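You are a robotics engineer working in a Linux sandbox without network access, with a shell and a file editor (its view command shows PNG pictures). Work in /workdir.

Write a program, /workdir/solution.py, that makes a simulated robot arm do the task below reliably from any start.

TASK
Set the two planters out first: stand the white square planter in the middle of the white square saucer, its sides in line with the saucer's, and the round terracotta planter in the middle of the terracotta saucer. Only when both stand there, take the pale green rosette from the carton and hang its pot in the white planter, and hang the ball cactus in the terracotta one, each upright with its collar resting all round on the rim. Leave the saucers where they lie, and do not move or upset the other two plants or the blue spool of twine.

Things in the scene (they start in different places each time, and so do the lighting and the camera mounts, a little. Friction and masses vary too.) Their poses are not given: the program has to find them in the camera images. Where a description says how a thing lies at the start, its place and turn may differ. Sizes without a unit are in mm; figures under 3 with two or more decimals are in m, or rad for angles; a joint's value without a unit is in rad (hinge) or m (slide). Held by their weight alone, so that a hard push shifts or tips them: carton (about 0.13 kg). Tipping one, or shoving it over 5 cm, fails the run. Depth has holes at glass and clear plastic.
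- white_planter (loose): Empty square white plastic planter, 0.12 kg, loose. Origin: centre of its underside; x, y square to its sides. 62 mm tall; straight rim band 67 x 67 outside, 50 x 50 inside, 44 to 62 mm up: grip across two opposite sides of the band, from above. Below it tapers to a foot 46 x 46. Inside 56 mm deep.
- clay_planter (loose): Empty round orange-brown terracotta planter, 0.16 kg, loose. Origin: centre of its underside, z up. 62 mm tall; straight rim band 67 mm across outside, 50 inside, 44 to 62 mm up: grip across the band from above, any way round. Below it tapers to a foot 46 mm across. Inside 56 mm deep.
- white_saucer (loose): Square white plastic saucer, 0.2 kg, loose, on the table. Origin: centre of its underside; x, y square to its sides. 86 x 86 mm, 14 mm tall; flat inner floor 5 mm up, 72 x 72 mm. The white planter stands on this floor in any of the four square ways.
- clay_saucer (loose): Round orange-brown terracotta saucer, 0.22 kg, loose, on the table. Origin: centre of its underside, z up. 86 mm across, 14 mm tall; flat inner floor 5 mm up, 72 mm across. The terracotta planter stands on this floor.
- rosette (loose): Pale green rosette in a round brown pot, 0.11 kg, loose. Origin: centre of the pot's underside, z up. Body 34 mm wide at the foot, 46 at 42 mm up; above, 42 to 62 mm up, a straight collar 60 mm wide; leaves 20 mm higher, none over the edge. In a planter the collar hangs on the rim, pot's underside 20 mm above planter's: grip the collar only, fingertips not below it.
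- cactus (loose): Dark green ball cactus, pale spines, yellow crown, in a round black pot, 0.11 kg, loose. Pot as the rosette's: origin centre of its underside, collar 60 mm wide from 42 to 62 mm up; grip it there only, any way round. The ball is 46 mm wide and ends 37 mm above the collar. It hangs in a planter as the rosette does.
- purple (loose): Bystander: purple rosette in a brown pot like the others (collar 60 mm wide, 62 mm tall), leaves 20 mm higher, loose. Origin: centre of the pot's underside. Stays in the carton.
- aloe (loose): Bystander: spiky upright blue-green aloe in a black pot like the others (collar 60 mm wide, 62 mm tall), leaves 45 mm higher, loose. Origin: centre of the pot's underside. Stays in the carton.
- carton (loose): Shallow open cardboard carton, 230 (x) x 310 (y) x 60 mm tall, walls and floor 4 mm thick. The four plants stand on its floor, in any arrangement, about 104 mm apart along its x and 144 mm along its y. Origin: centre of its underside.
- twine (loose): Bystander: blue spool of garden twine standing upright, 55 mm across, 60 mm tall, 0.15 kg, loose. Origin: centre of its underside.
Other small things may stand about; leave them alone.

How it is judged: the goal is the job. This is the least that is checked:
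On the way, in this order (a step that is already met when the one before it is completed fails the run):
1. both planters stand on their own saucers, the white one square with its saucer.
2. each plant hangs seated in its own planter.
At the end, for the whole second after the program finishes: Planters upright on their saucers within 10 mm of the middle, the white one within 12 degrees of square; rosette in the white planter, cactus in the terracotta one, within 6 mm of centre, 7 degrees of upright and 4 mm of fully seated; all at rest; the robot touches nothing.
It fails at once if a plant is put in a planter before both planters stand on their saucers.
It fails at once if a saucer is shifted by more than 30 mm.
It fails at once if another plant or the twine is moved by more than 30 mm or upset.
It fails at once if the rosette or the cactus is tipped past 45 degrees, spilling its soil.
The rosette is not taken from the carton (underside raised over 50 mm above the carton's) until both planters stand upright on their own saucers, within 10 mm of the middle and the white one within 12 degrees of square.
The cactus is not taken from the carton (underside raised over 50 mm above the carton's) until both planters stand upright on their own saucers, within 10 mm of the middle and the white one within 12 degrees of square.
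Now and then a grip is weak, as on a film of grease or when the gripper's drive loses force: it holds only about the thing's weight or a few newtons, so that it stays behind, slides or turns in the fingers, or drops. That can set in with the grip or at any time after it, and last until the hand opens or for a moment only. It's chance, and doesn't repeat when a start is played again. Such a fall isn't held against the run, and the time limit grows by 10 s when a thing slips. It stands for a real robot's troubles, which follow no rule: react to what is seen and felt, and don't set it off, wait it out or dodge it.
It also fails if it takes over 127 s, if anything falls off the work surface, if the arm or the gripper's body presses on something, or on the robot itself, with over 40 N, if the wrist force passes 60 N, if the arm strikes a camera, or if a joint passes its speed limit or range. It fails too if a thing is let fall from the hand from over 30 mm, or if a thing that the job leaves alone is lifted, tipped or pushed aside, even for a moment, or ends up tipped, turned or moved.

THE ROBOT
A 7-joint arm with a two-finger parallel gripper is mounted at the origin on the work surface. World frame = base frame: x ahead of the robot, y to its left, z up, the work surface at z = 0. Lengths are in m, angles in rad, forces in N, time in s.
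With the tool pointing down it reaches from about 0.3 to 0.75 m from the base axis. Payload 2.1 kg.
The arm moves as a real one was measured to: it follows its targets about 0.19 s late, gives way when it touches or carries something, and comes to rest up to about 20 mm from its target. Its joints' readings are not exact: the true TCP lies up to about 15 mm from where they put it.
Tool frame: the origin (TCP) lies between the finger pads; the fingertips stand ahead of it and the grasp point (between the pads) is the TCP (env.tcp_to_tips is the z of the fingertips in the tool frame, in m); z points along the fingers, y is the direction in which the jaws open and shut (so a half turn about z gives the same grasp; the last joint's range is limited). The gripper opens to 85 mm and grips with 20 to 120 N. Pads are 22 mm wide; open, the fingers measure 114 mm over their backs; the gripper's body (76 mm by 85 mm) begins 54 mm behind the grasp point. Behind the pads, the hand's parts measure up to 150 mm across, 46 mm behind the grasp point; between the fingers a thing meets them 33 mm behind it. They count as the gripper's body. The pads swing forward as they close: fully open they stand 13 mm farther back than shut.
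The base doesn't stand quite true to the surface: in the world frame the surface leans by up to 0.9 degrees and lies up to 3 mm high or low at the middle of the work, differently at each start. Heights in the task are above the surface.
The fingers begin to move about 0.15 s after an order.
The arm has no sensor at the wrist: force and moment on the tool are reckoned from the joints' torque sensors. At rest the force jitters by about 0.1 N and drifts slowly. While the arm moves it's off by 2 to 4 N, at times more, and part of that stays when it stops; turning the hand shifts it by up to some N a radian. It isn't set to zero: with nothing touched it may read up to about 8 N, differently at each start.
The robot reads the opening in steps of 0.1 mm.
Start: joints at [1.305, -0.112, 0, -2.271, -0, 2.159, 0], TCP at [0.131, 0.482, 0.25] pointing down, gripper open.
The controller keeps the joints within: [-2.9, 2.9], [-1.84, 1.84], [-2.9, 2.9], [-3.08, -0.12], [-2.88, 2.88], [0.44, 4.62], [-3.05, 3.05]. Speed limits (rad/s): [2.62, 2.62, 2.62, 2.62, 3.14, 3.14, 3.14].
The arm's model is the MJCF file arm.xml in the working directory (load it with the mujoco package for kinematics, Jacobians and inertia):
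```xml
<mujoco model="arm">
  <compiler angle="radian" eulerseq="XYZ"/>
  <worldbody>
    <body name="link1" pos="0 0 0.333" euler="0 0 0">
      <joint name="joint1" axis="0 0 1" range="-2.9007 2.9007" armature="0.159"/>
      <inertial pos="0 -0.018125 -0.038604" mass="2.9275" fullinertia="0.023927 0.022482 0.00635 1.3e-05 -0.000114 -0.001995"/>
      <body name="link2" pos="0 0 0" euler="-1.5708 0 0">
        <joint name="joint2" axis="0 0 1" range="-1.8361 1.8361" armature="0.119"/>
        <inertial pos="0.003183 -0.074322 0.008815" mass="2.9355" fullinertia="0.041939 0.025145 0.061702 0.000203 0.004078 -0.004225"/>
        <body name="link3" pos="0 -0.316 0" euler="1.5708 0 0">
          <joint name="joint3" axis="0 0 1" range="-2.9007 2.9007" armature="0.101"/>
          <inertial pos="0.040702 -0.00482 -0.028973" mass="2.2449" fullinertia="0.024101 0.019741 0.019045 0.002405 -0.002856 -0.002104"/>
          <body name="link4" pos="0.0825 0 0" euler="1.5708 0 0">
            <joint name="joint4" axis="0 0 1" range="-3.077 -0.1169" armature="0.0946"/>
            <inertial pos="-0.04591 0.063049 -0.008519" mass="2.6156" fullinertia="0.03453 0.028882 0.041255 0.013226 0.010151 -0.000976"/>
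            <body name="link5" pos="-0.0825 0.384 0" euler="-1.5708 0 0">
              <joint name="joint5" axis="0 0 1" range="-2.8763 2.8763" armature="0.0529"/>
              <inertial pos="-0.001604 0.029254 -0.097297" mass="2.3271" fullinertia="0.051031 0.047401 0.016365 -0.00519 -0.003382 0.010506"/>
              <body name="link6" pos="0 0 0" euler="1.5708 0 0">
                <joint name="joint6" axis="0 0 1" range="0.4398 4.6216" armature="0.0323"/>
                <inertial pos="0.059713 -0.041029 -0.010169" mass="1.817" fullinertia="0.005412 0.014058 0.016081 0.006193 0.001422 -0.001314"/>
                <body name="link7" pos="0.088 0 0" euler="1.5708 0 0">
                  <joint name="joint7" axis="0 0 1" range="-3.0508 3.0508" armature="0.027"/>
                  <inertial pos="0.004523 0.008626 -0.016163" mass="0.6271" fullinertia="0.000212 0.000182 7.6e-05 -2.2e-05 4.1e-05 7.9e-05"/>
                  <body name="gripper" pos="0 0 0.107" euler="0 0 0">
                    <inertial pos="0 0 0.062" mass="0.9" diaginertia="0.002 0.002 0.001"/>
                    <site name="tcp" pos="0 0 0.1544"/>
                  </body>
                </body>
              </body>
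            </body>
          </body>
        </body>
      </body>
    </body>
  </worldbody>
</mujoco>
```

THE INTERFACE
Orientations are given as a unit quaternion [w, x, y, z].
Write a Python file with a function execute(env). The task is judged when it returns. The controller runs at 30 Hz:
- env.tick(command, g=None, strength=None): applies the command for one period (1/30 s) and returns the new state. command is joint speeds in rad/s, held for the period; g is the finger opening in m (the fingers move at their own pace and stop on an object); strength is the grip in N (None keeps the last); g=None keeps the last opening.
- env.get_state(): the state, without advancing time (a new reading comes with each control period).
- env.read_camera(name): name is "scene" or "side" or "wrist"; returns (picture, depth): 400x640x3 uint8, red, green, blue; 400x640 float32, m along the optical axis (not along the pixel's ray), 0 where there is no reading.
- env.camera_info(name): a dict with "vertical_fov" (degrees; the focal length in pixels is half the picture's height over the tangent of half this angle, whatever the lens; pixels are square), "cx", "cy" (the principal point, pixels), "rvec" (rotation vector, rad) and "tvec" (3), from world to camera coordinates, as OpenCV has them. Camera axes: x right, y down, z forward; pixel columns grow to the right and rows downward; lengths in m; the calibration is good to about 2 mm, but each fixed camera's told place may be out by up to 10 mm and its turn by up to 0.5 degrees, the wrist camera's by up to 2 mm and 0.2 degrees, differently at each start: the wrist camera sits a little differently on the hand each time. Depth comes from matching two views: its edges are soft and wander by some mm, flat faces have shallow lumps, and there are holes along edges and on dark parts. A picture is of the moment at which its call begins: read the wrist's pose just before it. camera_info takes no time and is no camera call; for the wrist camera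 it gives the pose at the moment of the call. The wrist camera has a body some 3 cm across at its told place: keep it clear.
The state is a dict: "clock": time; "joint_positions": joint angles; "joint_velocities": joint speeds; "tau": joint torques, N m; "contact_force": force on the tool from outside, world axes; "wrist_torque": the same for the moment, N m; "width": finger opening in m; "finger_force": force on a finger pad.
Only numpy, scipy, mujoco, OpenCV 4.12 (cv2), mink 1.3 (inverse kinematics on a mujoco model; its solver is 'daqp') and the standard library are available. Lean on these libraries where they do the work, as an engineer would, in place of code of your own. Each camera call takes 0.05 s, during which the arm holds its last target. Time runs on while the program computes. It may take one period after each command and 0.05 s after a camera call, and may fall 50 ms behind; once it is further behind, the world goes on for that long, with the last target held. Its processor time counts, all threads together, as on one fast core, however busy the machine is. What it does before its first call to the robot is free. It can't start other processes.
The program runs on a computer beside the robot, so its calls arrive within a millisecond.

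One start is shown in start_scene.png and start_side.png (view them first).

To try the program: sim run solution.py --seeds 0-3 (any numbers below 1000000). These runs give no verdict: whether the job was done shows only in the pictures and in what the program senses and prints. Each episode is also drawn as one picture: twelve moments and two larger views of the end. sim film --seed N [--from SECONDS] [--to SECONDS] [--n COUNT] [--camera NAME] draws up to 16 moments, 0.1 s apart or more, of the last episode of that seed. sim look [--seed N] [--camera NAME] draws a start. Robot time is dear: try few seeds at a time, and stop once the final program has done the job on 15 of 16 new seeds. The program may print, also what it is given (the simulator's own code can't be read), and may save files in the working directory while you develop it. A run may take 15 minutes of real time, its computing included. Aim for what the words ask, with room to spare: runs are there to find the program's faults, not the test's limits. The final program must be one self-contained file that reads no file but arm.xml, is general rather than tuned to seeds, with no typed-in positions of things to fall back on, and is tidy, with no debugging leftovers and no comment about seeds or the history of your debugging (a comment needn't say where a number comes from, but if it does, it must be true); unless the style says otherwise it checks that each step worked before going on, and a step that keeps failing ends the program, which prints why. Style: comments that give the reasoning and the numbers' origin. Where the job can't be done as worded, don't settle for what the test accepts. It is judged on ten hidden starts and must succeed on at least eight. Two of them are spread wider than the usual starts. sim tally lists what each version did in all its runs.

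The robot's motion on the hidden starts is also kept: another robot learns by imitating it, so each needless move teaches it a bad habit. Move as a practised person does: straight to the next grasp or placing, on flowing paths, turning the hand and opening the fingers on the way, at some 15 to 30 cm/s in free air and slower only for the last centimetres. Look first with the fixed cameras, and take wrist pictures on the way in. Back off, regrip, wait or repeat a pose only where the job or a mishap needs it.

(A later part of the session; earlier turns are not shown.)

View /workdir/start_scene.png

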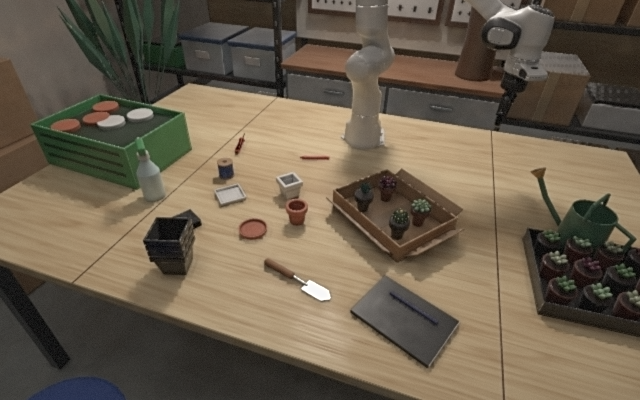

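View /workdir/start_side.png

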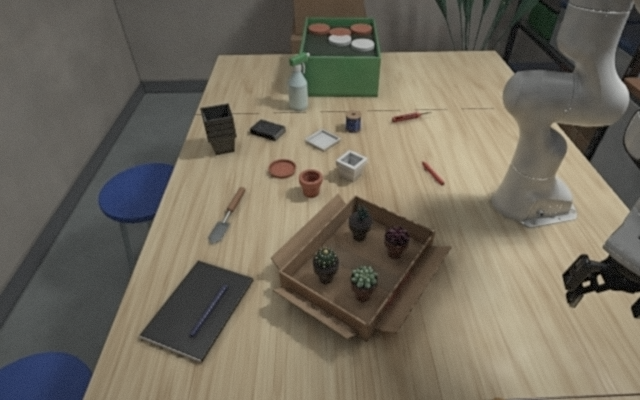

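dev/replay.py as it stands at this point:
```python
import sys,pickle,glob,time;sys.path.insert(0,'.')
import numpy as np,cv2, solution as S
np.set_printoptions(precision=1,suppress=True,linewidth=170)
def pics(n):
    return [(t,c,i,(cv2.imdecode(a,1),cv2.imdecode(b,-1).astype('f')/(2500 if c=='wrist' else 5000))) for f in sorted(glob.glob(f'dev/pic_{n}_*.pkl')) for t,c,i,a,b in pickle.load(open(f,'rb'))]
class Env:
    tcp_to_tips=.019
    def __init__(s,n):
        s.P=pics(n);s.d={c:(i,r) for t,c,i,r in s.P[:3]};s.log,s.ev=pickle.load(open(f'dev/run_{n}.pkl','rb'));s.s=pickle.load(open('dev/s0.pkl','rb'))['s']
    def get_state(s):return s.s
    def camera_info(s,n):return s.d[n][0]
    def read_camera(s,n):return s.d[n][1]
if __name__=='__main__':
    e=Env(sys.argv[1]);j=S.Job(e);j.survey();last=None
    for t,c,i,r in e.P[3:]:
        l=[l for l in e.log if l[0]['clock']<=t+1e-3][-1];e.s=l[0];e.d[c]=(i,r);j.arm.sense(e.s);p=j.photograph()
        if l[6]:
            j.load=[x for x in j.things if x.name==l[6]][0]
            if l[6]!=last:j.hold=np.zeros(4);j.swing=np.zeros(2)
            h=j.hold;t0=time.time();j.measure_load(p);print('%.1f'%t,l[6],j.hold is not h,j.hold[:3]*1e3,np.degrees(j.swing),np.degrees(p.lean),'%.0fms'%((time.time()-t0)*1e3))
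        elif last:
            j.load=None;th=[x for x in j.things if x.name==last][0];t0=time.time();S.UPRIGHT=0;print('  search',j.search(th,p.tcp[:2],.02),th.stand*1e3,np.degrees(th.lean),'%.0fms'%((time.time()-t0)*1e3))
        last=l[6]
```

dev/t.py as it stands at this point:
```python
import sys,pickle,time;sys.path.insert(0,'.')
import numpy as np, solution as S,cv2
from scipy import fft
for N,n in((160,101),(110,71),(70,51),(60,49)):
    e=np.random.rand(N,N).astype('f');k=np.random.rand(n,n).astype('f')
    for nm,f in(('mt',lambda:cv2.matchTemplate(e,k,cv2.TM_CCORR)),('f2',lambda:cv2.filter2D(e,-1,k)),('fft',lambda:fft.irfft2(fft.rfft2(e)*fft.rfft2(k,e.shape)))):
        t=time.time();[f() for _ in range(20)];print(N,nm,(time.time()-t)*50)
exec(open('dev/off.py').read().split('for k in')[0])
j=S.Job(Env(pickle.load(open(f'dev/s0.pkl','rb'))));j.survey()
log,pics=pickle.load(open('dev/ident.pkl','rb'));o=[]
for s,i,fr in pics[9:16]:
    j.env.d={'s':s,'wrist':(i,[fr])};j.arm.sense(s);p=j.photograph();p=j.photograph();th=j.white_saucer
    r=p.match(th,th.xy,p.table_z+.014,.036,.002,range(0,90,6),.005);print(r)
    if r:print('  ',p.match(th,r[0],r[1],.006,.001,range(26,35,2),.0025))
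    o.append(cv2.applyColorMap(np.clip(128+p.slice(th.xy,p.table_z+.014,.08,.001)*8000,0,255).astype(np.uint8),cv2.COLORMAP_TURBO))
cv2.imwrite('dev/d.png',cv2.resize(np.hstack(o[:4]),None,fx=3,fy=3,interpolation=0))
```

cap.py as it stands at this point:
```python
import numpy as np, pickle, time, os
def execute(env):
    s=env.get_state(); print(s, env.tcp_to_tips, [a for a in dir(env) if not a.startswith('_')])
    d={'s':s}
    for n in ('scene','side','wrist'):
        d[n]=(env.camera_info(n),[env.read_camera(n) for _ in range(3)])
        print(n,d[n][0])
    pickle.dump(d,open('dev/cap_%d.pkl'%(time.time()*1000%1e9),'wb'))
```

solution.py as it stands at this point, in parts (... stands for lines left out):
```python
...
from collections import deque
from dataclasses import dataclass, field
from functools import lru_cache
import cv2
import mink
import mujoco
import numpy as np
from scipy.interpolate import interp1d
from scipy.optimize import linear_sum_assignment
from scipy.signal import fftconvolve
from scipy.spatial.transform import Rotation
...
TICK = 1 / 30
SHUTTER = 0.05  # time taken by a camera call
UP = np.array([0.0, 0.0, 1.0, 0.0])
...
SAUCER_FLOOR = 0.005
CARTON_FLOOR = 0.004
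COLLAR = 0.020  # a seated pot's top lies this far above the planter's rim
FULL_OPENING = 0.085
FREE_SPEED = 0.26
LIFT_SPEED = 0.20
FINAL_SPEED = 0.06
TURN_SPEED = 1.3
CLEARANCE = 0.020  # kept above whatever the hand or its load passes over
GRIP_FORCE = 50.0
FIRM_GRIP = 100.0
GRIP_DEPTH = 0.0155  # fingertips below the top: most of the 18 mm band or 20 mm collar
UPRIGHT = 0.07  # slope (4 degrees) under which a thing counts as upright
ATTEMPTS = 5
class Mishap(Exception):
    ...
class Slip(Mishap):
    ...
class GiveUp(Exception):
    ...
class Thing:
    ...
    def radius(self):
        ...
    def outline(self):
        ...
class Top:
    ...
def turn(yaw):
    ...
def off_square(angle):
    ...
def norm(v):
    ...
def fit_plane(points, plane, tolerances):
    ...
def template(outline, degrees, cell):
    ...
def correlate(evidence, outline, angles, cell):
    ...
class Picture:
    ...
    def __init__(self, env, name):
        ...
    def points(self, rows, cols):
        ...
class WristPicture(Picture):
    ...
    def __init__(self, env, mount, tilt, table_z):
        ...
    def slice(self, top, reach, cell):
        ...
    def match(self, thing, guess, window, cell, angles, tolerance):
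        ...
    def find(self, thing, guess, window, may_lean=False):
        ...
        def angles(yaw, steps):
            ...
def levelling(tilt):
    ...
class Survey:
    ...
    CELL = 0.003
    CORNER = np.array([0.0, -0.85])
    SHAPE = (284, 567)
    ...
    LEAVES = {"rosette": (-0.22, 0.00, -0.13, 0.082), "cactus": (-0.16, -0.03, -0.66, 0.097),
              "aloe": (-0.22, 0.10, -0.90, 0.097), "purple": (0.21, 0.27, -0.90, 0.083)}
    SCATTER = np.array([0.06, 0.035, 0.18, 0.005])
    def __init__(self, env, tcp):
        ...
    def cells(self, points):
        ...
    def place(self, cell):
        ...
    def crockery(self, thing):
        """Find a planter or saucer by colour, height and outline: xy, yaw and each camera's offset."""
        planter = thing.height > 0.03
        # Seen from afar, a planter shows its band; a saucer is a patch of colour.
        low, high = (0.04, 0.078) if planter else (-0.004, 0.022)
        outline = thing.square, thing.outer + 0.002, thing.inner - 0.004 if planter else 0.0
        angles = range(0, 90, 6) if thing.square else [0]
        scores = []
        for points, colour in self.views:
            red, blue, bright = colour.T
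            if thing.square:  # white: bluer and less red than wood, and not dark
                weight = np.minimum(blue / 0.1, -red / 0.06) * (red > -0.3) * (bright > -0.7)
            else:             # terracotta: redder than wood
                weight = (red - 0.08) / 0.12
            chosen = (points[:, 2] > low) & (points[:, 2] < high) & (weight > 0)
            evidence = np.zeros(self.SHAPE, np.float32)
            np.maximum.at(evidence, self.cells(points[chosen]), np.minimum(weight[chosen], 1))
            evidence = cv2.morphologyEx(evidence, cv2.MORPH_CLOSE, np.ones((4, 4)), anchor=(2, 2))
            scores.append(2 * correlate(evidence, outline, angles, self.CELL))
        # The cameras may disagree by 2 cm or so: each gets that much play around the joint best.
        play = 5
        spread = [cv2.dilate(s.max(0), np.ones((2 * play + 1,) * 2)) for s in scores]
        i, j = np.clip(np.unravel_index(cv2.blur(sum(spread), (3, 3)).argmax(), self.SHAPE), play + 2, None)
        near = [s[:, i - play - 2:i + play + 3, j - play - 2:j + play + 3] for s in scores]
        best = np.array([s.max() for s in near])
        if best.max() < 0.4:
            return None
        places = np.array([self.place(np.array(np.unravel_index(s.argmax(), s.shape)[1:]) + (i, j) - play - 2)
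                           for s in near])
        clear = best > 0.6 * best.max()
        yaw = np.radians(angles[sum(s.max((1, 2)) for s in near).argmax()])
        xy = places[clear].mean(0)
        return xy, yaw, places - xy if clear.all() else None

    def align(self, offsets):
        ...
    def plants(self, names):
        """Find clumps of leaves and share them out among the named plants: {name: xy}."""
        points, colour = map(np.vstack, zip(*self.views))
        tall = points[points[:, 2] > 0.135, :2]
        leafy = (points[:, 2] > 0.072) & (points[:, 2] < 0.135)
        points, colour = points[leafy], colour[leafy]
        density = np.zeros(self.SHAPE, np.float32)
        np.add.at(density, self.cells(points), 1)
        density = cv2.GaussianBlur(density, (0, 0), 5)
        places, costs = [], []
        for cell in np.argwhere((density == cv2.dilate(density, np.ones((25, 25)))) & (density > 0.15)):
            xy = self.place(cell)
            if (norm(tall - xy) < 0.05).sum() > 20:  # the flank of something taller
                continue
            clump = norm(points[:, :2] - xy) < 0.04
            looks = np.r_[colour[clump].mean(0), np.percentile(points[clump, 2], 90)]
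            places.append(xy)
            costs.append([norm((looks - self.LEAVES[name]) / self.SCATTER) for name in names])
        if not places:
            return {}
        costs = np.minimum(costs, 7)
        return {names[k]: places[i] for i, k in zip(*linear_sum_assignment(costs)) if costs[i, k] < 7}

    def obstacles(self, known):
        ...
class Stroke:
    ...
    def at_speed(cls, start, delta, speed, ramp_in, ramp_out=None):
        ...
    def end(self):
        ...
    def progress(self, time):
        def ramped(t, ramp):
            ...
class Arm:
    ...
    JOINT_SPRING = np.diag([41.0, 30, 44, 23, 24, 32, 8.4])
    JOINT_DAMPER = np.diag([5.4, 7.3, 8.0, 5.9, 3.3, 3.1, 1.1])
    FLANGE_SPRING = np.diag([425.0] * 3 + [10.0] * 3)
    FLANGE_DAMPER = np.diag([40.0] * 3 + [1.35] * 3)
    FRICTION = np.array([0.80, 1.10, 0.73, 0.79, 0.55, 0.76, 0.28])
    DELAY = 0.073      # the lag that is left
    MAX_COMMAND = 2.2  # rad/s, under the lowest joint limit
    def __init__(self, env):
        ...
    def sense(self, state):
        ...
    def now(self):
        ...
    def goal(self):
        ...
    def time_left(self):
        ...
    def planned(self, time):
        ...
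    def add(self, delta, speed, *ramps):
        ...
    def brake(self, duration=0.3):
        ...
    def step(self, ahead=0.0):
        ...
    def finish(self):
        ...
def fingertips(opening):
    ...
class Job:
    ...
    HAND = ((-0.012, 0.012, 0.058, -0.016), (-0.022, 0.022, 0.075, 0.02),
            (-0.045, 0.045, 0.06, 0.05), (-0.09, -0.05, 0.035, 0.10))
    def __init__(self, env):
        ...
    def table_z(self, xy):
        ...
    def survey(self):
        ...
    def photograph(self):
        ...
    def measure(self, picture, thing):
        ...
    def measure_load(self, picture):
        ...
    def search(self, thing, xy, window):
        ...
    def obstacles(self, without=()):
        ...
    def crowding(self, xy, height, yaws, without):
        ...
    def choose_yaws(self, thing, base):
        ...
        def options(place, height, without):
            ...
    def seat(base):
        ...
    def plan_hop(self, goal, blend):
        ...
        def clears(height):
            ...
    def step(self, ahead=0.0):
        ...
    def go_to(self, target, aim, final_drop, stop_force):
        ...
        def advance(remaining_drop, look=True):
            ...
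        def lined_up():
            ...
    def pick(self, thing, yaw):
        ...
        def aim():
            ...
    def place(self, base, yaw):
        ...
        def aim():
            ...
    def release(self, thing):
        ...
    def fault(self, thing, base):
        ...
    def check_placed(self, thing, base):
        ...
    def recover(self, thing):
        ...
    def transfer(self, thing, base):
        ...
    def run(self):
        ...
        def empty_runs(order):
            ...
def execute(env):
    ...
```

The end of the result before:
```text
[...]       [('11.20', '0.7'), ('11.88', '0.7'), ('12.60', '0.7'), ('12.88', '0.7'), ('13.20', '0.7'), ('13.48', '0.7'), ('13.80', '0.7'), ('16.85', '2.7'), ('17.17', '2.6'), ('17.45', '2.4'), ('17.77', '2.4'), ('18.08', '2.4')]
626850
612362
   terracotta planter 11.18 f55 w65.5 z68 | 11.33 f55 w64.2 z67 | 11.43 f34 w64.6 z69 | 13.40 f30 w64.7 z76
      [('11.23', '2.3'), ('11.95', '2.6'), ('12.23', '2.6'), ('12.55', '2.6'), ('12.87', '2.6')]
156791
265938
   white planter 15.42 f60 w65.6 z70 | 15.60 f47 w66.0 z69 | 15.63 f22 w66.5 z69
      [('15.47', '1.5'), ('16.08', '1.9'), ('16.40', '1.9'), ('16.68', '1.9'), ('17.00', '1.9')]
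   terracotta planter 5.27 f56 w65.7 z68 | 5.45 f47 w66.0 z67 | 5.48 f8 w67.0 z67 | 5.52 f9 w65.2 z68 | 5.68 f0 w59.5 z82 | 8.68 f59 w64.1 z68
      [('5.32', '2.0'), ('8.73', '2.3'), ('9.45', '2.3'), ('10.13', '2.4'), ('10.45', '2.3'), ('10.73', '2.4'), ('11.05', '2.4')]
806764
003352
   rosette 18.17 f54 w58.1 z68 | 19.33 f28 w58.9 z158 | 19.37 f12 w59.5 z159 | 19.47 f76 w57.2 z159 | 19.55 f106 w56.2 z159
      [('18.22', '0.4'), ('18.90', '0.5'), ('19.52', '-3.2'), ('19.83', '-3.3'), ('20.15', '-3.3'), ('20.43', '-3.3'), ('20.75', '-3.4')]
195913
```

```bash
cd /workdir; python -c "
import pickle;print('\n'.join(e for e in pickle.load(open('dev/run_728355.pkl','rb'))[1] if 8<float(e.split()[0])<19 or 'survey' in e))"
cat > dev/t.py <<'E'
import sys;sys.path.insert(0,'dev')
from replay import *
rows=[]
for n in('806764','195913'):
    P=pics(n);rows.append(np.hstack([P[0][3][0],P[1][3][0]]))
P=[p for p in pics('728355') if 12.4<p[0]<14.7];print([p[0] for p in P])
rows.append(np.hstack([P[1][3][0],P[3][3][0]]));rows.append(np.hstack([P[4][3][0],P[5][3][0]]))
cv2.imwrite('dev/d.png',np.vstack(rows)[...,::-1])
E
python dev/t.py
```

View /workdir/dev/d.png

```text
0.00 survey [('white planter', [547.5, -395.5]), ('terracotta planter', [648.0, -247.0]), ('white saucer', [520.5, 0.5]), ('terracotta saucer', [478.5, -302.5]), ('rosette', [544.5, 324.5]), ('cactus', [412.5, 237.5]), ('purple', [478.5, 390.5]), ('aloe', [502.5, 210.5])]
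8.40 search ('terracotta planter', True, [477.0, -310.5, 69.1, 4.9], array([-0., -0.]))
8.45 choose_yaws [ 0.21 -0.31]
8.73 measure ('white planter', None, [545.0, -403.5, 63.0], 12.0, 'tcp', [476.8, -311.9, 67.9], 'tab', [2.3, 14.3, -11.9])
9.05 measure ('white planter', None, [516.9, -411.1, 64.3], 15.3, 'tcp', [481.0, -317.6, 111.0], 'tab', [2.1, 13.5, -12.6])
9.37 measure ('white planter', None, [516.9, -411.1, 64.3], 15.3, 'tcp', [506.4, -359.7, 128.3], 'tab', [2.2, 11.3, -14.8])
9.65 measure ('white planter', None, [516.9, -411.1, 64.3], 15.3, 'tcp', [513.8, -404.3, 115.5], 'tab', [2.1, 9.7, -16.2])
9.97 measure ('white planter', None, [516.9, -411.1, 64.3], 15.3, 'tcp', [517.4, -410.4, 102.8], 'tab', [2.1, 9.6, -16.7])
10.25 measure ('white planter', None, [516.9, -411.1, 64.3], 15.3, 'tcp', [517.8, -410.6, 87.3], 'tab', [2.1, 9.6, -16.7])
8.45 go_to ('white planter', 'end 10.78', 'short', 0.0, 'err', [0.6, 0.3, 1.3])
11.20 measure_load ([-1.0, 0.0, 0.7, 0.0], array([0., 0.]))
11.88 measure_load ([-1.0, 0.0, 0.7, 0.0], array([0., 0.]))
12.60 measure_load ([-1.0, 0.0, 0.7, 0.0], array([0., 0.]))
12.88 measure ('white saucer', None, [521.9, -11.1, 17.4], 67.0, 'tcp', [499.5, -149.1, 154.6], 'tab', [3.8, 20.2, -6.6])
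12.88 measure_load ([-1.0, 0.0, 0.7, 0.0], array([0., 0.]))
13.20 measure ('white saucer', None, [522.9, -9.1, 18.3], 67.0, 'tcp', [498.5, -66.9, 134.6], 'tab', [4.6, 23.6, -2.0])
13.20 measure_load ([-1.0, 0.0, 0.7, 0.0], array([0., 0.]))
13.48 measure ('white saucer', None, [523.4, -8.1, 19.2], 67.0, 'tcp', [518.1, -16.4, 111.7], 'tab', [5.4, 24.7, 1.0])
13.48 measure_load ([-1.0, 0.0, 0.7, 0.0], array([0., 0.]))
13.80 measure ('white saucer', None, [523.4, -7.1, 19.2], 67.0, 'tcp', [524.3, -10.3, 92.3], 'tab', [5.5, 25.1, 1.2])
13.80 measure_load ([-1.0, 0.0, 0.7, 0.0], array([0., 0.]))
11.12 go_to ('white saucer', 'end 14.03', 'short', 8.8, 'err', [0.0, -1.5, 0.0])
14.30 search ('white planter', True, [534.0, -13.3, 76.6, 9.1], array([15.2, -7.3]))
14.35 choose_yaws [-0.51 -0.4 ]
14.63 measure ('white planter', None, [534.6, -13.5, 76.8], 61.8, 'tcp', [527.8, -9.0, 74.1], 'tab', [5.6, 25.2, 3.0])
14.95 measure ('white planter', None, [532.6, -11.0, 76.3], 61.0, 'tcp', [530.4, -10.6, 101.5], 'tab', [5.7, 25.8, 7.8])
15.23 measure ('white planter', None, [532.6, -10.7, 76.3], 62.0, 'tcp', [533.9, -13.7, 113.7], 'tab', [5.6, 25.6, 9.8])
15.55 measure ('white planter', None, [532.4, -10.5, 76.3], 61.6, 'tcp', [533.4, -11.1, 112.5], 'tab', [5.6, 25.6, 11.4])
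15.87 measure ('white planter', None, [532.3, -10.0, 76.1], 61.3, 'tcp', [531.9, -11.2, 101.3], 'tab', [5.5, 25.5, 12.4])
14.35 go_to ('white planter', 'end 16.43', 'short', 0.0, 'err', [-0.4, -0.0, 0.7])
16.85 measure ('white saucer', None, [522.4, -3.1, 19.0], 67.0, 'tcp', [532.3, -9.8, 73.4], 'tab', [5.2, 24.0, 14.3])
16.85 measure_load ([0.3, 0.9, 2.7, 9.9], array([-1.,  0.]))
17.17 measure ('white saucer', None, [523.4, -4.1, 19.4], 67.0, 'tcp', [528.7, -4.1, 74.0], 'tab', [5.5, 25.7, 12.1])
17.17 measure_load ([0.6, 1.1, 2.6, -1.6], array([-1.4, -0. ]))
17.45 measure ('white saucer', None, [523.4, -6.1, 19.5], 67.0, 'tcp', [525.1, -7.6, 87.8], 'tab', [5.7, 25.3, 5.0])
17.45 measure_load ([0.3, 0.9, 2.4, -5.3], array([-1.8, -0. ]))
17.77 measure ('white saucer', None, [523.4, -7.1, 19.4], 67.0, 'tcp', [521.0, -4.4, 91.5], 'tab', [5.6, 25.2, 2.3])
17.77 measure_load ([0.3, 0.9, 2.4, 3.0], array([-1.8,  0. ]))
18.08 measure ('white saucer', None, [523.4, -7.1, 19.5], 67.0, 'tcp', [521.6, -6.3, 90.1], 'tab', [5.6, 24.6, 1.9])
18.08 measure_load ([0.3, 0.9, 2.4, -2.1], array([-1.8,  0. ]))
16.77 go_to ('white saucer', 'end 18.62', 'short', 0.0, 'err', [0.1, -0.1, 1.6])
18.88 search ('white planter', True, [521.9, -6.1, 72.4, 4.9], array([-0.,  0.]))
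18.93 choose_yaws [-0.4 -0.4]
18.93 go_to ('rosette', 'end 22.00', 'short', 0.0, 'err', [0.6, -0.2, 1.4])
[12.55, 12.8333, 13.15, 13.4333, 13.75, 14.3, 14.5833]
```

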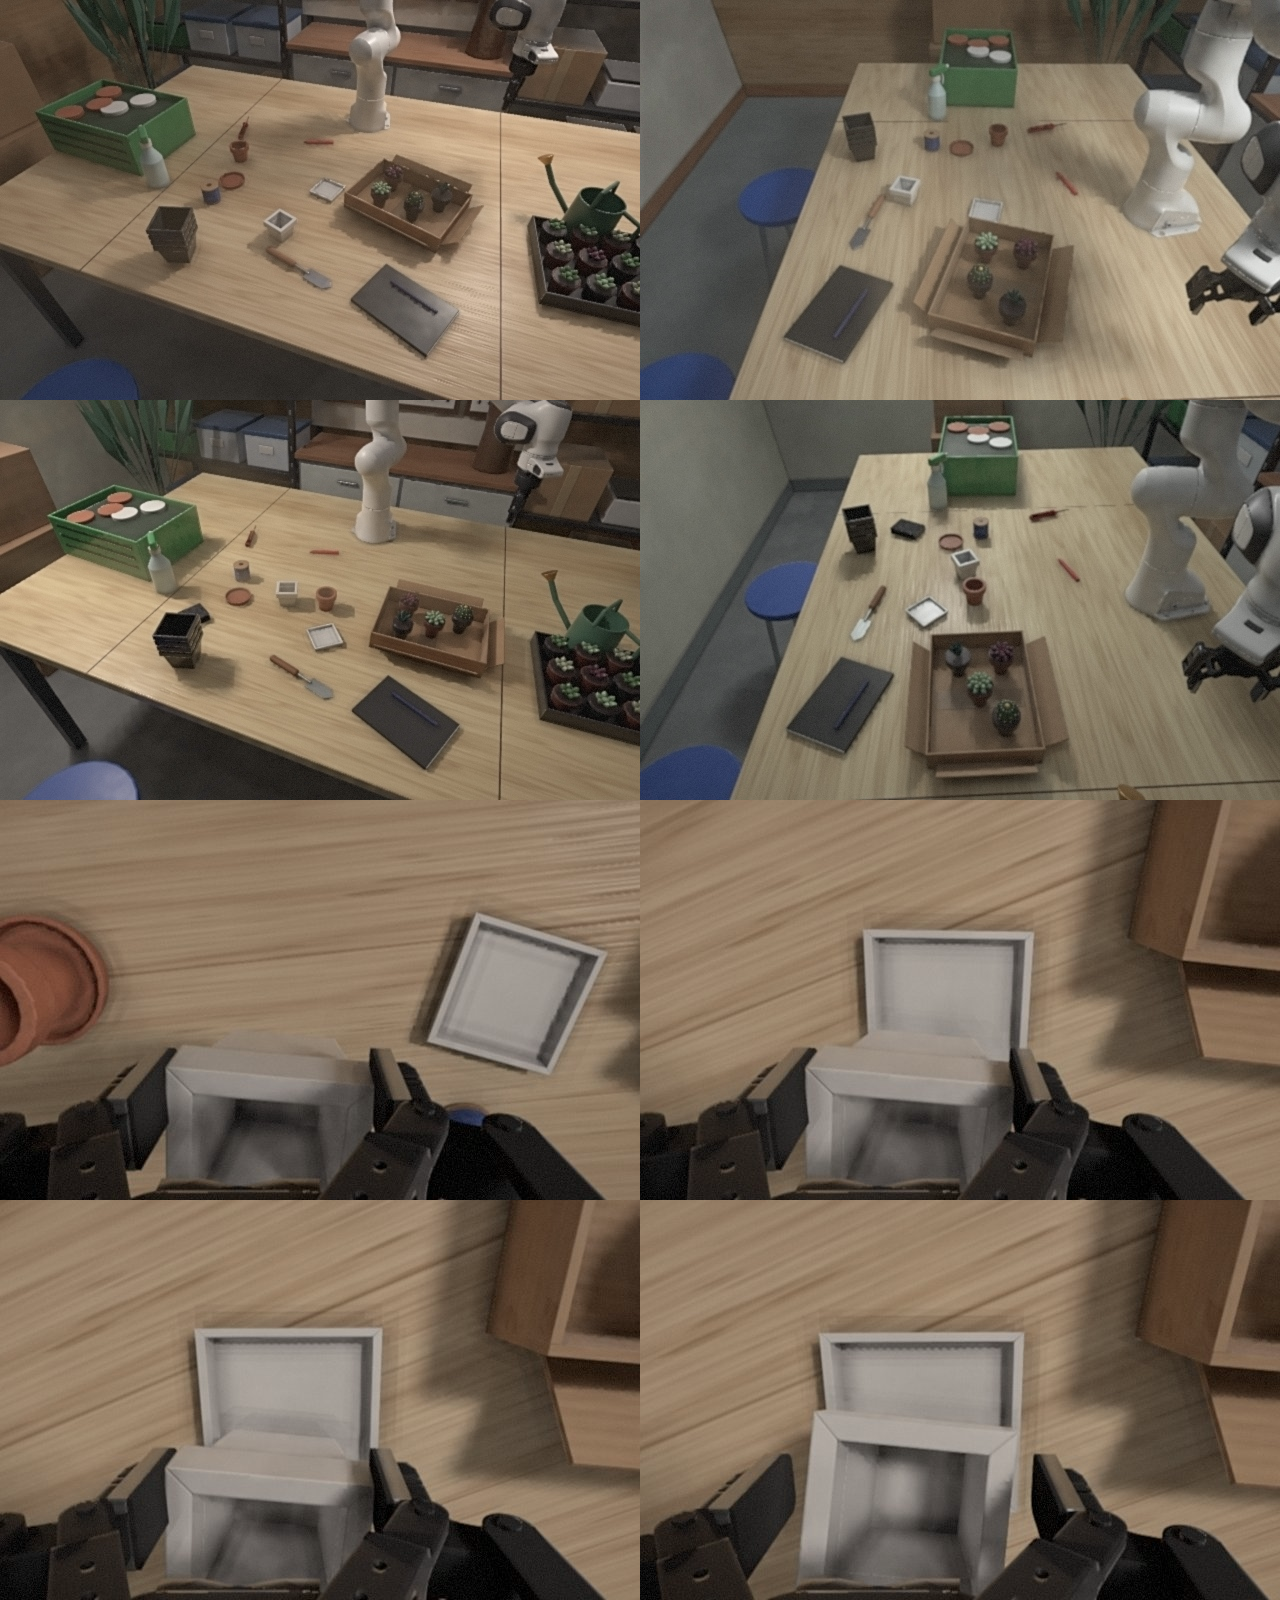

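```bash
cd /workdir; mkdir -p dev/caps; cat > cap.py <<'E'
import numpy as np, pickle
def execute(env):
    d={'s':env.get_state()}
    for n in ('scene','side','wrist'):
        d[n]=(env.camera_info(n),[env.read_camera(n)])
    n='%06d'%(abs(d['scene'][0]['rvec'][0])*1e8%1e6);print('cap',n)
    pickle.dump(d,open('dev/caps/%s.pkl'%n,'wb'))
E
sim run cap.py --seeds 100-147 | grep -E "^seed|cap " | paste - - | awk '{print $2,$NF}' > dev/caps.txt; wc -l dev/caps.txt
cat > dev/data.py <<'E'
import sys;sys.path.insert(0,'dev')
from replay import *
class CEnv:
    tcp_to_tips=.019
    def __init__(s,d):s.d=d
    def get_state(s):return s.d['s']
    def camera_info(s,n):return s.d[n][0]
    def read_camera(s,n):return s.d[n][1][0]
def envs():
    for k in range(8):yield 's%d'%k,CEnv(pickle.load(open(f'dev/s{k}.pkl','rb')))
    for n in('806764','195913','156791','265938','003352'):yield n,Env(n)
    for l in open('dev/caps.txt'):
        a,b=l.split();yield a,CEnv(pickle.load(open(f'dev/caps/{b}.pkl','rb')))
E
cat > dev/t.py <<'E'
import sys;sys.path.insert(0,'dev')
from data import *
np.set_printoptions(precision=2,suppress=True,linewidth=220)
for n,e in envs():
    sv=S.Survey(e,np.array([.13,.48,.247]));sc=[]
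    for p,c in sv.views:
        ch=(p[:,2]>.04)&(p[:,2]<.075);E=np.zeros(sv.SHAPE,'f');E[sv.cells(p[ch])]=1;E=cv2.morphologyEx(E,cv2.MORPH_CLOSE,np.ones((3,3)))
        sc.append(cv2.dilate(2*S.correlate(E,(False,.038,.021),[0],.003)[0].astype('f'),np.ones((9,9))))
    T=cv2.blur(sum(sc),(7,7));pk=np.argwhere((T==cv2.dilate(T,np.ones((25,25))))&(T>.45));P,C=map(np.vstack,zip(*sv.views));o=[]
    for r in sorted(pk,key=lambda r:-T[tuple(r)]):
        xy=sv.place(r);d=S.norm(P[:,:2]-xy)<.04
        if (P[d,2]>.075).sum()>20:continue
        k=d&(P[:,2]>.02);o.append('%.2f %s'%(T[tuple(r)],np.median(C[k],0)))
    print(n,' | '.join(o[:5]))
E
OMP_NUM_THREADS=1 python dev/t.py
```

```text
48 dev/caps.txt
s0 0.98 [ 0.22 -0.02 -0.65] | 0.98 [ 0.22 -0.02 -0.65] | 0.82 [-0.08  0.14 -0.06] | 0.82 [-0.08  0.14 -0.06] | 0.82 [-0.08  0.14 -0.07]
s1 1.04 [ 0.34 -0.02 -1.01] | 0.92 [-0.08  0.12 -0.46] | 0.92 [-0.08  0.12 -0.46] | 0.92 [-0.08  0.12 -0.46] | 0.49 [ 0.1  -0.02 -0.5 ]
s2 1.10 [ 0.31 -0.02 -0.63] | 1.10 [ 0.31 -0.02 -0.63] | 1.10 [ 0.31 -0.02 -0.63] | 0.99 [-0.08  0.17  0.01] | 0.99 [-0.08  0.16  0.01]
s3 0.87 [-0.11  0.13  0.14] | 0.87 [-0.11  0.13  0.14] | 0.87 [-0.11  0.13  0.14] | 0.87 [-0.11  0.13  0.14] | 0.77 [ 0.26 -0.03 -0.5 ]
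s4 0.93 [-0.07  0.15 -0.27] | 0.93 [-0.07  0.15 -0.27] | 0.93 [-0.07  0.15 -0.27] | 0.93 [-0.07  0.15 -0.27] | 0.83 [ 0.21 -0.03 -0.71]
s5 1.01 [-0.11  0.15  0.06] | 1.01 [-0.11  0.15  0.05] | 0.92 [ 0.28 -0.05 -0.58] | 0.51 [ 0.08 -0.06 -0.44] | 0.51 [ 0.08 -0.06 -0.44]
s6 0.96 [-0.09  0.14 -0.31] | 0.87 [ 0.31 -0.07 -0.7 ] | 0.49 [ 0.06 -0.05 -0.32] | 0.49 [ 0.06 -0.05 -0.32] | 0.47 [ 0.06 -0.04 -0.24]
s7 1.04 [ 0.24 -0.03 -0.38] | 1.04 [ 0.24 -0.03 -0.38] | 0.86 [-0.11  0.15  0.1 ] | 0.47 [ 0.04 -0.03 -0.16] | 0.47 [ 0.04 -0.03 -0.16]
806764 0.96 [-0.08  0.13 -0.09] | 0.96 [-0.08  0.13 -0.09] | 0.96 [-0.08  0.13 -0.08] | 0.96 [-0.08  0.13 -0.09] | 0.96 [-0.08  0.13 -0.09]
195913 1.02 [ 0.19 -0.02 -0.66] | 1.02 [ 0.19 -0.02 -0.66] | 1.02 [ 0.2  -0.02 -0.67] | 1.02 [ 0.19 -0.02 -0.66] | 1.02 [ 0.19 -0.02 -0.66]
156791 1.12 [ 0.2  -0.05 -0.57] | 0.87 [-0.07  0.07 -0.17]
265938 1.04 [ 0.26 -0.02 -0.67] | 1.04 [ 0.26 -0.02 -0.67] | 0.96 [-0.06  0.15 -0.12] | 0.96 [-0.05  0.15 -0.12] | 0.96 [-0.05  0.15 -0.12]
003352 0.98 [ 0.19 -0.04 -0.68] | 0.89 [-0.07  0.08 -0.2 ] | 0.53 [ 0.08 -0.02 -0.42] | 0.49 [ 0.09 -0.03 -0.55]
100: 0.87 [ 0.32 -0.08 -0.98] | 0.83 [-0.11  0.15 -0.21] | 0.52 [ 0.08 -0.04 -0.73] | 0.49 [ 0.11 -0.07 -0.61] | 0.49 [ 0.11 -0.07 -0.61]
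101: 0.97 [-0.08  0.14 -0.25] | 0.91 [ 0.31 -0.09 -0.84] | 0.45 [ 0.12 -0.09 -0.75]
102: 0.99 [ 0.18 -0.03 -0.76] | 0.86 [-0.08  0.12 -0.27] | 0.52 [ 0.05 -0.03 -0.42] | 0.52 [ 0.05 -0.03 -0.42] | 0.51 [ 0.09 -0.06 -0.86]
103: 1.03 [ 0.31 -0.03 -0.75] | 1.03 [ 0.31 -0.04 -0.77] | 0.80 [-0.07  0.14 -0.37] | 0.45 [ 0.07 -0.03 -0.27]
104: 1.00 [ 0.3  -0.08 -0.92] | 1.00 [ 0.3  -0.08 -0.92] | 0.98 [-0.08  0.15 -0.32] | 0.98 [-0.08  0.15 -0.32] | 0.98 [-0.08  0.15 -0.33]
105: 1.15 [ 0.24 -0.02 -0.59] | 1.15 [ 0.24 -0.02 -0.59] | 1.15 [ 0.24 -0.02 -0.59] | 1.15 [ 0.24 -0.02 -0.59] | 1.15 [ 0.24 -0.02 -0.59]
106: 0.92 [-0.1   0.13  0.02] | 0.92 [-0.1   0.13  0.02] | 0.81 [ 0.3  -0.06 -0.63] | 0.81 [ 0.3  -0.06 -0.63] | 0.48 [ 0.1  -0.07 -0.49]
107: 0.95 [-0.07  0.18 -0.22] | 0.95 [ 0.34 -0.08 -0.78] | 0.95 [ 0.34 -0.08 -0.78] | 0.46 [ 0.1  -0.01 -0.52] | 0.45 [ 0.1  -0.01 -0.45]
108: 1.12 [ 0.31 -0.05 -0.59] | 1.12 [ 0.31 -0.05 -0.59] | 0.98 [-0.11  0.16  0.04] | 0.61 [ 0.02  0.02 -0.17] | 0.48 [ 0.03  0.01 -0.17]
109: 1.14 [ 0.34 -0.06 -0.93] | 1.14 [ 0.35 -0.06 -0.94] | 0.95 [-0.09  0.14 -0.18] | 0.95 [-0.09  0.13 -0.17] | 0.95 [-0.09  0.14 -0.18]
110: 0.95 [ 0.28 -0.07 -0.87] | 0.93 [-0.1   0.14 -0.23] | 0.47 [ 0.05 -0.03 -0.33] | 0.47 [ 0.05 -0.03 -0.34]
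111: 1.00 [ 0.33 -0.09 -0.91] | 0.75 [-0.08  0.14 -0.26] | 0.75 [-0.07  0.14 -0.26] | 0.75 [-0.07  0.13 -0.25] | 0.52 [ 0.16 -0.06 -1.09]
112: 1.02 [ 0.26 -0.04 -0.52] | 1.02 [ 0.26 -0.04 -0.52] | 0.88 [-0.1   0.14  0.14] | 0.58 [ 0.06 -0.02 -0.23] | 0.47 [ 0.07 -0.05 -0.38]
113: 0.93 [-0.07  0.14 -0.47] | 0.92 [ 0.34 -0.08 -0.95] | 0.92 [ 0.34 -0.08 -0.95] | 0.46 [ 0.09 -0.04 -0.48]
114: 0.98 [ 0.28 -0.02 -0.42] | 0.98 [ 0.28 -0.02 -0.42] | 0.79 [-0.11  0.15  0.17] | 0.79 [-0.1   0.15  0.17] | 0.50 [ 0.05 -0.02 -0.06]
115: 1.13 [ 0.25 -0.02 -0.53] | 1.13 [ 0.25 -0.02 -0.53] | 1.13 [ 0.25 -0.02 -0.53] | 1.13 [ 0.25 -0.02 -0.53] | 1.13 [ 0.25 -0.02 -0.53]
116: 0.91 [ 0.3  -0.03 -0.67] | 0.91 [ 0.3  -0.03 -0.67] | 0.91 [ 0.3  -0.03 -0.67] | 0.91 [ 0.3  -0.03 -0.67] | 0.91 [ 0.3  -0.03 -0.67]
117: 1.13 [ 0.23 -0.01 -0.56] | 1.13 [ 0.23 -0.01 -0.56] | 1.13 [ 0.23 -0.01 -0.56] | 1.00 [-0.1   0.16 -0.16] | 1.00 [-0.1   0.16 -0.16]
118: 1.01 [ 0.29 -0.02 -0.77] | 1.01 [ 0.29 -0.03 -0.77] | 1.01 [ 0.29 -0.03 -0.77] | 0.94 [-0.11  0.11 -0.06] | 0.94 [-0.11  0.11 -0.06]
119: 0.80 [-0.11  0.13 -0.2 ] | 0.76 [ 0.29 -0.07 -0.83] | 0.54 [ 0.05 -0.06 -0.55] | 0.52 [ 0.05 -0.06 -0.59] | 0.52 [ 0.05 -0.06 -0.59]
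120: 0.98 [ 0.32 -0.07 -0.77] | 0.98 [ 0.32 -0.07 -0.77] | 0.98 [ 0.32 -0.07 -0.79] | 0.91 [-0.07  0.14 -0.2 ] | 0.91 [-0.07  0.14 -0.19]
121: 0.85 [-0.09  0.14  0.09] | 0.85 [ 0.27 -0.05 -0.57] | 0.52 [ 0.09 -0.07 -0.42] | 0.50 [ 0.06 -0.04 -0.26] | 0.50 [ 0.06 -0.04 -0.26]
122: 1.05 [ 0.29 -0.04 -0.57] | 1.05 [ 0.29 -0.04 -0.56] | 0.86 [-0.13  0.14  0.08] | 0.51 [ 0.03 -0.04 -0.12] | 0.51 [ 0.03 -0.04 -0.12]
123: 1.02 [ 0.31 -0.03 -0.56] | 0.89 [-0.09  0.15  0.06]
124: 0.97 [-0.06  0.15 -0.23] | 0.97 [-0.05  0.14 -0.23] | 0.95 [ 0.25 -0.03 -0.72] | 0.48 [ 0.08 -0.02 -0.31]
125: 0.87 [-0.1   0.18 -0.05] | 0.80 [ 0.25 -0.02 -0.62] | 0.80 [ 0.25 -0.02 -0.62] | 0.50 [ 0.06 -0.01 -0.26] | 0.49 [ 0.09 -0.04 -0.62]
126: 0.92 [-0.06  0.17 -0.09] | 0.82 [ 0.28 -0.05 -0.56] | 0.52 [ 0.08 -0.   -0.25]
127: 0.93 [-0.09  0.16  0.04] | 0.93 [-0.09  0.16  0.05] | 0.93 [-0.09  0.16  0.05] | 0.75 [ 0.24 -0.02 -0.58] | 0.75 [ 0.24 -0.02 -0.59]
128: 1.06 [ 0.33 -0.09 -1.  ] | 0.92 [-0.06  0.14 -0.37] | 0.51 [ 0.1  -0.04 -0.73] | 0.51 [ 0.1  -0.04 -0.74] | 0.51 [ 0.1  -0.04 -0.74]
129: 0.90 [ 0.22 -0.06 -0.66] | 0.90 [ 0.22 -0.06 -0.68] | 0.90 [ 0.22 -0.06 -0.69] | 0.88 [-0.09  0.09 -0.17] | 0.46 [ 0.08 -0.03 -0.54]
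130: 1.07 [ 0.27 -0.02 -0.62] | 0.91 [-0.07  0.15 -0.01] | 0.51 [ 0.09 -0.04 -0.4 ]
131: 0.96 [-0.1   0.13 -0.35] | 0.96 [-0.1   0.13 -0.36] | 0.90 [ 0.28 -0.07 -0.87] | 0.50 [ 0.11 -0.07 -0.95] | 0.50 [ 0.11 -0.07 -0.94]
132: 1.03 [ 0.22 -0.05 -0.63] | 1.03 [ 0.22 -0.05 -0.63] | 1.03 [ 0.23 -0.05 -0.63] | 0.95 [-0.11  0.15  0.03] | 0.95 [-0.11  0.15  0.03]
133: 0.97 [ 0.28 -0.03 -0.73] | 0.96 [-0.08  0.16  0.01] | 0.48 [ 0.06 -0.04 -0.31]
134: 0.94 [-0.08  0.16 -0.19] | 0.94 [-0.08  0.16 -0.19] | 0.90 [ 0.29 -0.06 -0.82] | 0.50 [ 0.07 -0.02 -0.23] | 0.49 [ 0.14 -0.09 -0.81]
135: 1.14 [ 0.28 -0.02 -0.51] | 1.14 [ 0.28 -0.02 -0.51] | 0.88 [-0.09  0.14 -0.  ] | 0.50 [ 0.06 -0.04 -0.17] | 0.49 [ 0.06 -0.03 -0.19]
136: 0.93 [ 0.34 -0.08 -1.01] | 0.87 [-0.08  0.13 -0.25] | 0.87 [-0.08  0.13 -0.25] | 0.50 [ 0.07 -0.04 -0.32] | 0.50 [ 0.07 -0.04 -0.32]
137: 1.07 [ 0.23 -0.03 -0.6 ] | 1.07 [ 0.23 -0.03 -0.6 ] | 0.92 [-0.09  0.13 -0.01] | 0.92 [-0.09  0.13 -0.01] | 0.60 [ 0.04 -0.02 -0.23]
138: 1.01 [ 0.29 -0.04 -0.48] | 1.01 [ 0.3  -0.04 -0.48] | 0.93 [-0.09  0.15  0.08] | 0.93 [-0.09  0.15  0.08] | 0.50 [ 0.06 -0.03 -0.13]
139: 1.02 [ 0.29 -0.04 -0.51] | 1.02 [ 0.29 -0.04 -0.51] | 0.87 [-0.08  0.16  0.11] | 0.48 [ 0.09 -0.04 -0.51] | 0.48 [ 0.09 -0.04 -0.47]
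140: 1.01 [ 0.26 -0.03 -0.5 ] | 0.93 [-0.09  0.14  0.  ] | 0.51 [ 0.06 -0.02 -0.23] | 0.51 [ 0.06 -0.02 -0.23] | 0.51 [ 0.06 -0.02 -0.23]
141: 1.01 [ 0.29 -0.01 -0.67] | 1.01 [ 0.29 -0.01 -0.67] | 1.01 [ 0.29 -0.01 -0.67] | 0.90 [-0.07  0.18  0.01] | 0.90 [-0.07  0.18  0.01]
142: 0.86 [-0.11  0.14  0.14] | 0.77 [ 0.27 -0.04 -0.58] | 0.57 [ 0.04 -0.04 -0.15] | 0.46 [ 0.05 -0.05 -0.12]
143: 1.03 [ 0.29 -0.06 -0.8 ] | 1.03 [ 0.29 -0.06 -0.8 ] | 0.82 [-0.1   0.15 -0.23] | 0.82 [-0.09  0.15 -0.23] | 0.82 [-0.09  0.15 -0.23]
144: 0.98 [ 0.32 -0.07 -0.97] | 0.98 [ 0.32 -0.07 -0.97] | 0.83 [-0.07  0.13 -0.3 ] | 0.49 [ 0.14 -0.07 -1.  ]
145: 1.13 [ 0.23 -0.02 -0.83] | 0.96 [-0.06  0.12 -0.28] | 0.55 [ 0.09 -0.02 -0.43] | 0.55 [ 0.09 -0.03 -0.44] | 0.55 [ 0.09 -0.03 -0.44]
146: 0.93 [ 0.25 -0.02 -0.52] | 0.81 [-0.09  0.14  0.14] | 0.46 [ 0.06 -0.02 -0.11] | 0.46 [ 0.04  0.01 -0.11]
147: 1.03 [ 0.22 -0.04 -0.8 ] | 0.85 [-0.05  0.12 -0.33] | 0.47 [ 0.08 -0.01 -0.41] | 0.47 [ 0.08 -0.01 -0.41] | 0.47 [ 0.08 -0.01 -0.41]
```

```bash
cd /workdir; cat > dev/edlib.py <<'E'
s=open('solution.py').read()
def rep(a,b):
    global s
    assert s.count(a)==1,(s.count(a),a);s=s.replace(a,b)
def between(a,b,new):
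    global s
    i=s.index(a);j=s.index(b,i);s=s[:i]+new+s[j:]
def save():open('solution.py','w').write(s)
E
cat > dev/ed2.py <<'E'
from edlib import *
between("        planter = thing.height > 0.03","        # The cameras may disagree",'''        planter = thing.height > 0.03
        # Seen from afar, a planter is a ring of points at its band; a saucer is a low patch of colour.
        low, high = (0.04, 0.075) if planter else (-0.004, 0.022)
        outline = thing.square, thing.outer + 0.002, thing.inner - 0.004 if planter else 0.0
        angles = range(0, 90, 6) if thing.square else [0]
        scores = []
        for points, colour in self.views:
            red, blue, bright = colour.T
            # Glare halves the colours' strength at times, so a faint tint counts in full.
            if thing.square:  # white: bluer and less red than wood, and not dark
                weight = (blue - red - 0.03) / 0.1 * (blue > 0) * (abs(red + 0.12) < 0.15) * (bright > -0.9)
            else:             # terracotta: redder than wood
                weight = (red - 0.04) / 0.1
            if not planter:   # a saucer's floor is 5 mm up: tinted table counts for less
                weight = np.minimum(weight, 1) * np.clip(0.4 + points[:, 2] / 0.005, 0, 1)
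            chosen = (points[:, 2] > low) & (points[:, 2] < high) & (weight > 0)
            evidence = np.zeros(self.SHAPE, np.float32)
            np.maximum.at(evidence, self.cells(points[chosen]), np.minimum(weight[chosen], 1))
            evidence = cv2.morphologyEx(evidence, cv2.MORPH_CLOSE, np.ones((3, 3) if planter else (5, 5)))
            score = 2 * correlate(evidence, outline, angles, self.CELL)
            # Nothing stands above a free planter or saucer: that rules out plants, bottles and walls.
            taller = np.zeros(self.SHAPE, np.float32)
            np.add.at(taller, self.cells(points[points[:, 2] > high]), 1)
            scores.append(score * (cv2.boxFilter(taller, -1, (15, 15), normalize=False) < 20))
''')
rep("if best.max() < 0.4:","if best.max() < 0.3:")
save()
E
PYTHONPATH=dev python dev/ed2.py; cat > dev/marg.py <<'E'
import sys;sys.path.insert(0,'dev')
from data import *
np.set_printoptions(precision=2,suppress=True,linewidth=220)
src=open('solution.py').read().replace("        if best.max() <","        T=sum(spread).copy();T[max(i-22,0):i+23,j-22:j+23]=0;LOG.append((*best,best.sum(),T.max()))\n        if best.max() <").replace("        costs = np.minimum(costs, 7)","        PL.append(np.array(costs));costs = np.minimum(costs, 7)")
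G={'LOG':[],'PL':[],'__name__':'solution'};exec(src,G);tiles=[];A=[]
for n,e in envs():
    G['LOG'].clear();j=G['Job'](e)
    try:j.survey()
    except Exception as x:print(n,x);continue
    L=np.array(G['LOG']);A.append(L);c=np.sort(G['PL'][-1],0)
    if (L[:,2]-L[:,3]).min()<.45 or len(c)!=4 or c[0].max()>3 or (c[1]-c[0]).min()<2:print(n,L.ravel(),len(c),c[:2].ravel())
    i=e.camera_info('scene');im=e.read_camera('scene')[0][...,::-1].copy();f=200/np.tan(np.radians(i['vertical_fov'])/2)
    for t,lab in zip(j.things,'WTwtRCpa'):
        u=cv2.projectPoints(np.r_[t.xy,t.height][None],i['rvec'],i['tvec'],np.array([[f,0,i['cx']],[0,f,i['cy']],[0,0,1]]),None)[0].ravel().astype(int)
        cv2.circle(im,tuple(u),1,(0,255,255),-1);cv2.putText(im,lab,(u[0]-4,u[1]-13),0,.4,(255,0,0))
    cv2.putText(im,n,(172,138),0,.4,(255,255,255));tiles.append(im[125:265,170:530])
A=np.array(A);print('min own',A[:,:,2].min(0),'max rival',A[:,:,3].max(0),'min margin',(A[:,:,2]-A[:,:,3]).min(0))
tiles=tiles[-55:];cv2.imwrite('dev/d.png',np.vstack([np.hstack(tiles[k:k+5]) for k in range(0,55,5)]))
E
OMP_NUM_THREADS=1 python dev/marg.py
```

View /workdir/dev/d.png

```text
s0 [0.5  0.52 1.02 0.27 0.56 0.55 1.1  0.31 0.58 0.45 1.03 0.97 0.77 0.73 1.5  0.54] 5 [0.29 0.31 0.36 0.29 4.47 3.91 9.22 4.26]
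s1 [0.59 0.55 1.14 0.34 0.62 0.57 1.19 0.4  0.63 0.57 1.2  0.98 0.76 0.66 1.41 0.61] 4 [1.62 1.89 1.36 1.82 5.92 3.56 8.86 3.49]
s3 [0.54 0.55 1.09 0.34 0.48 0.46 0.94 0.22 0.5  0.57 1.07 1.04 0.72 0.67 1.4  0.65] 4 [0.76 0.96 1.35 1.55 4.18 4.93 9.9  4.69]
s4 [0.64 0.56 1.21 0.29 0.46 0.51 0.97 0.34 0.55 0.57 1.11 0.8  0.85 0.82 1.67 0.43] 4 [1.54 1.88 2.1  2.18 5.81 3.45 7.87 3.9 ]
s5 [0.61 0.49 1.1  0.3  0.59 0.47 1.06 0.34 0.43 0.51 0.94 0.87 0.77 0.75 1.52 0.52] 4 [0.44 0.52 1.1  0.42 4.28 4.03 9.5  4.18]
s6 [0.56 0.58 1.14 0.33 0.41 0.56 0.97 0.26 0.6  0.52 1.12 0.85 0.85 0.79 1.64 0.49] 4 [0.73 0.76 1.19 0.7  4.82 3.55 8.96 3.96]
s7 [0.52 0.53 1.05 0.32 0.65 0.53 1.18 0.25 0.49 0.56 1.05 1.04 0.82 0.84 1.66 0.49] 5 [0.42 1.05 0.67 0.75 4.39 3.44 9.09 4.77]
Traceback (most recent call last):
  File "/workdir/dev/marg.py", line 7, in <module>
    G['LOG'].clear();j=G['Job'](e)
                       ~~~~~~~~^^^
  File "<string>", line 567, in __init__
  File "/workdir/dev/replay.py", line 11, in camera_info
    def camera_info(s,n):return s.d[n][0]
                                ~~~^^^
KeyError: 'wrist'
```

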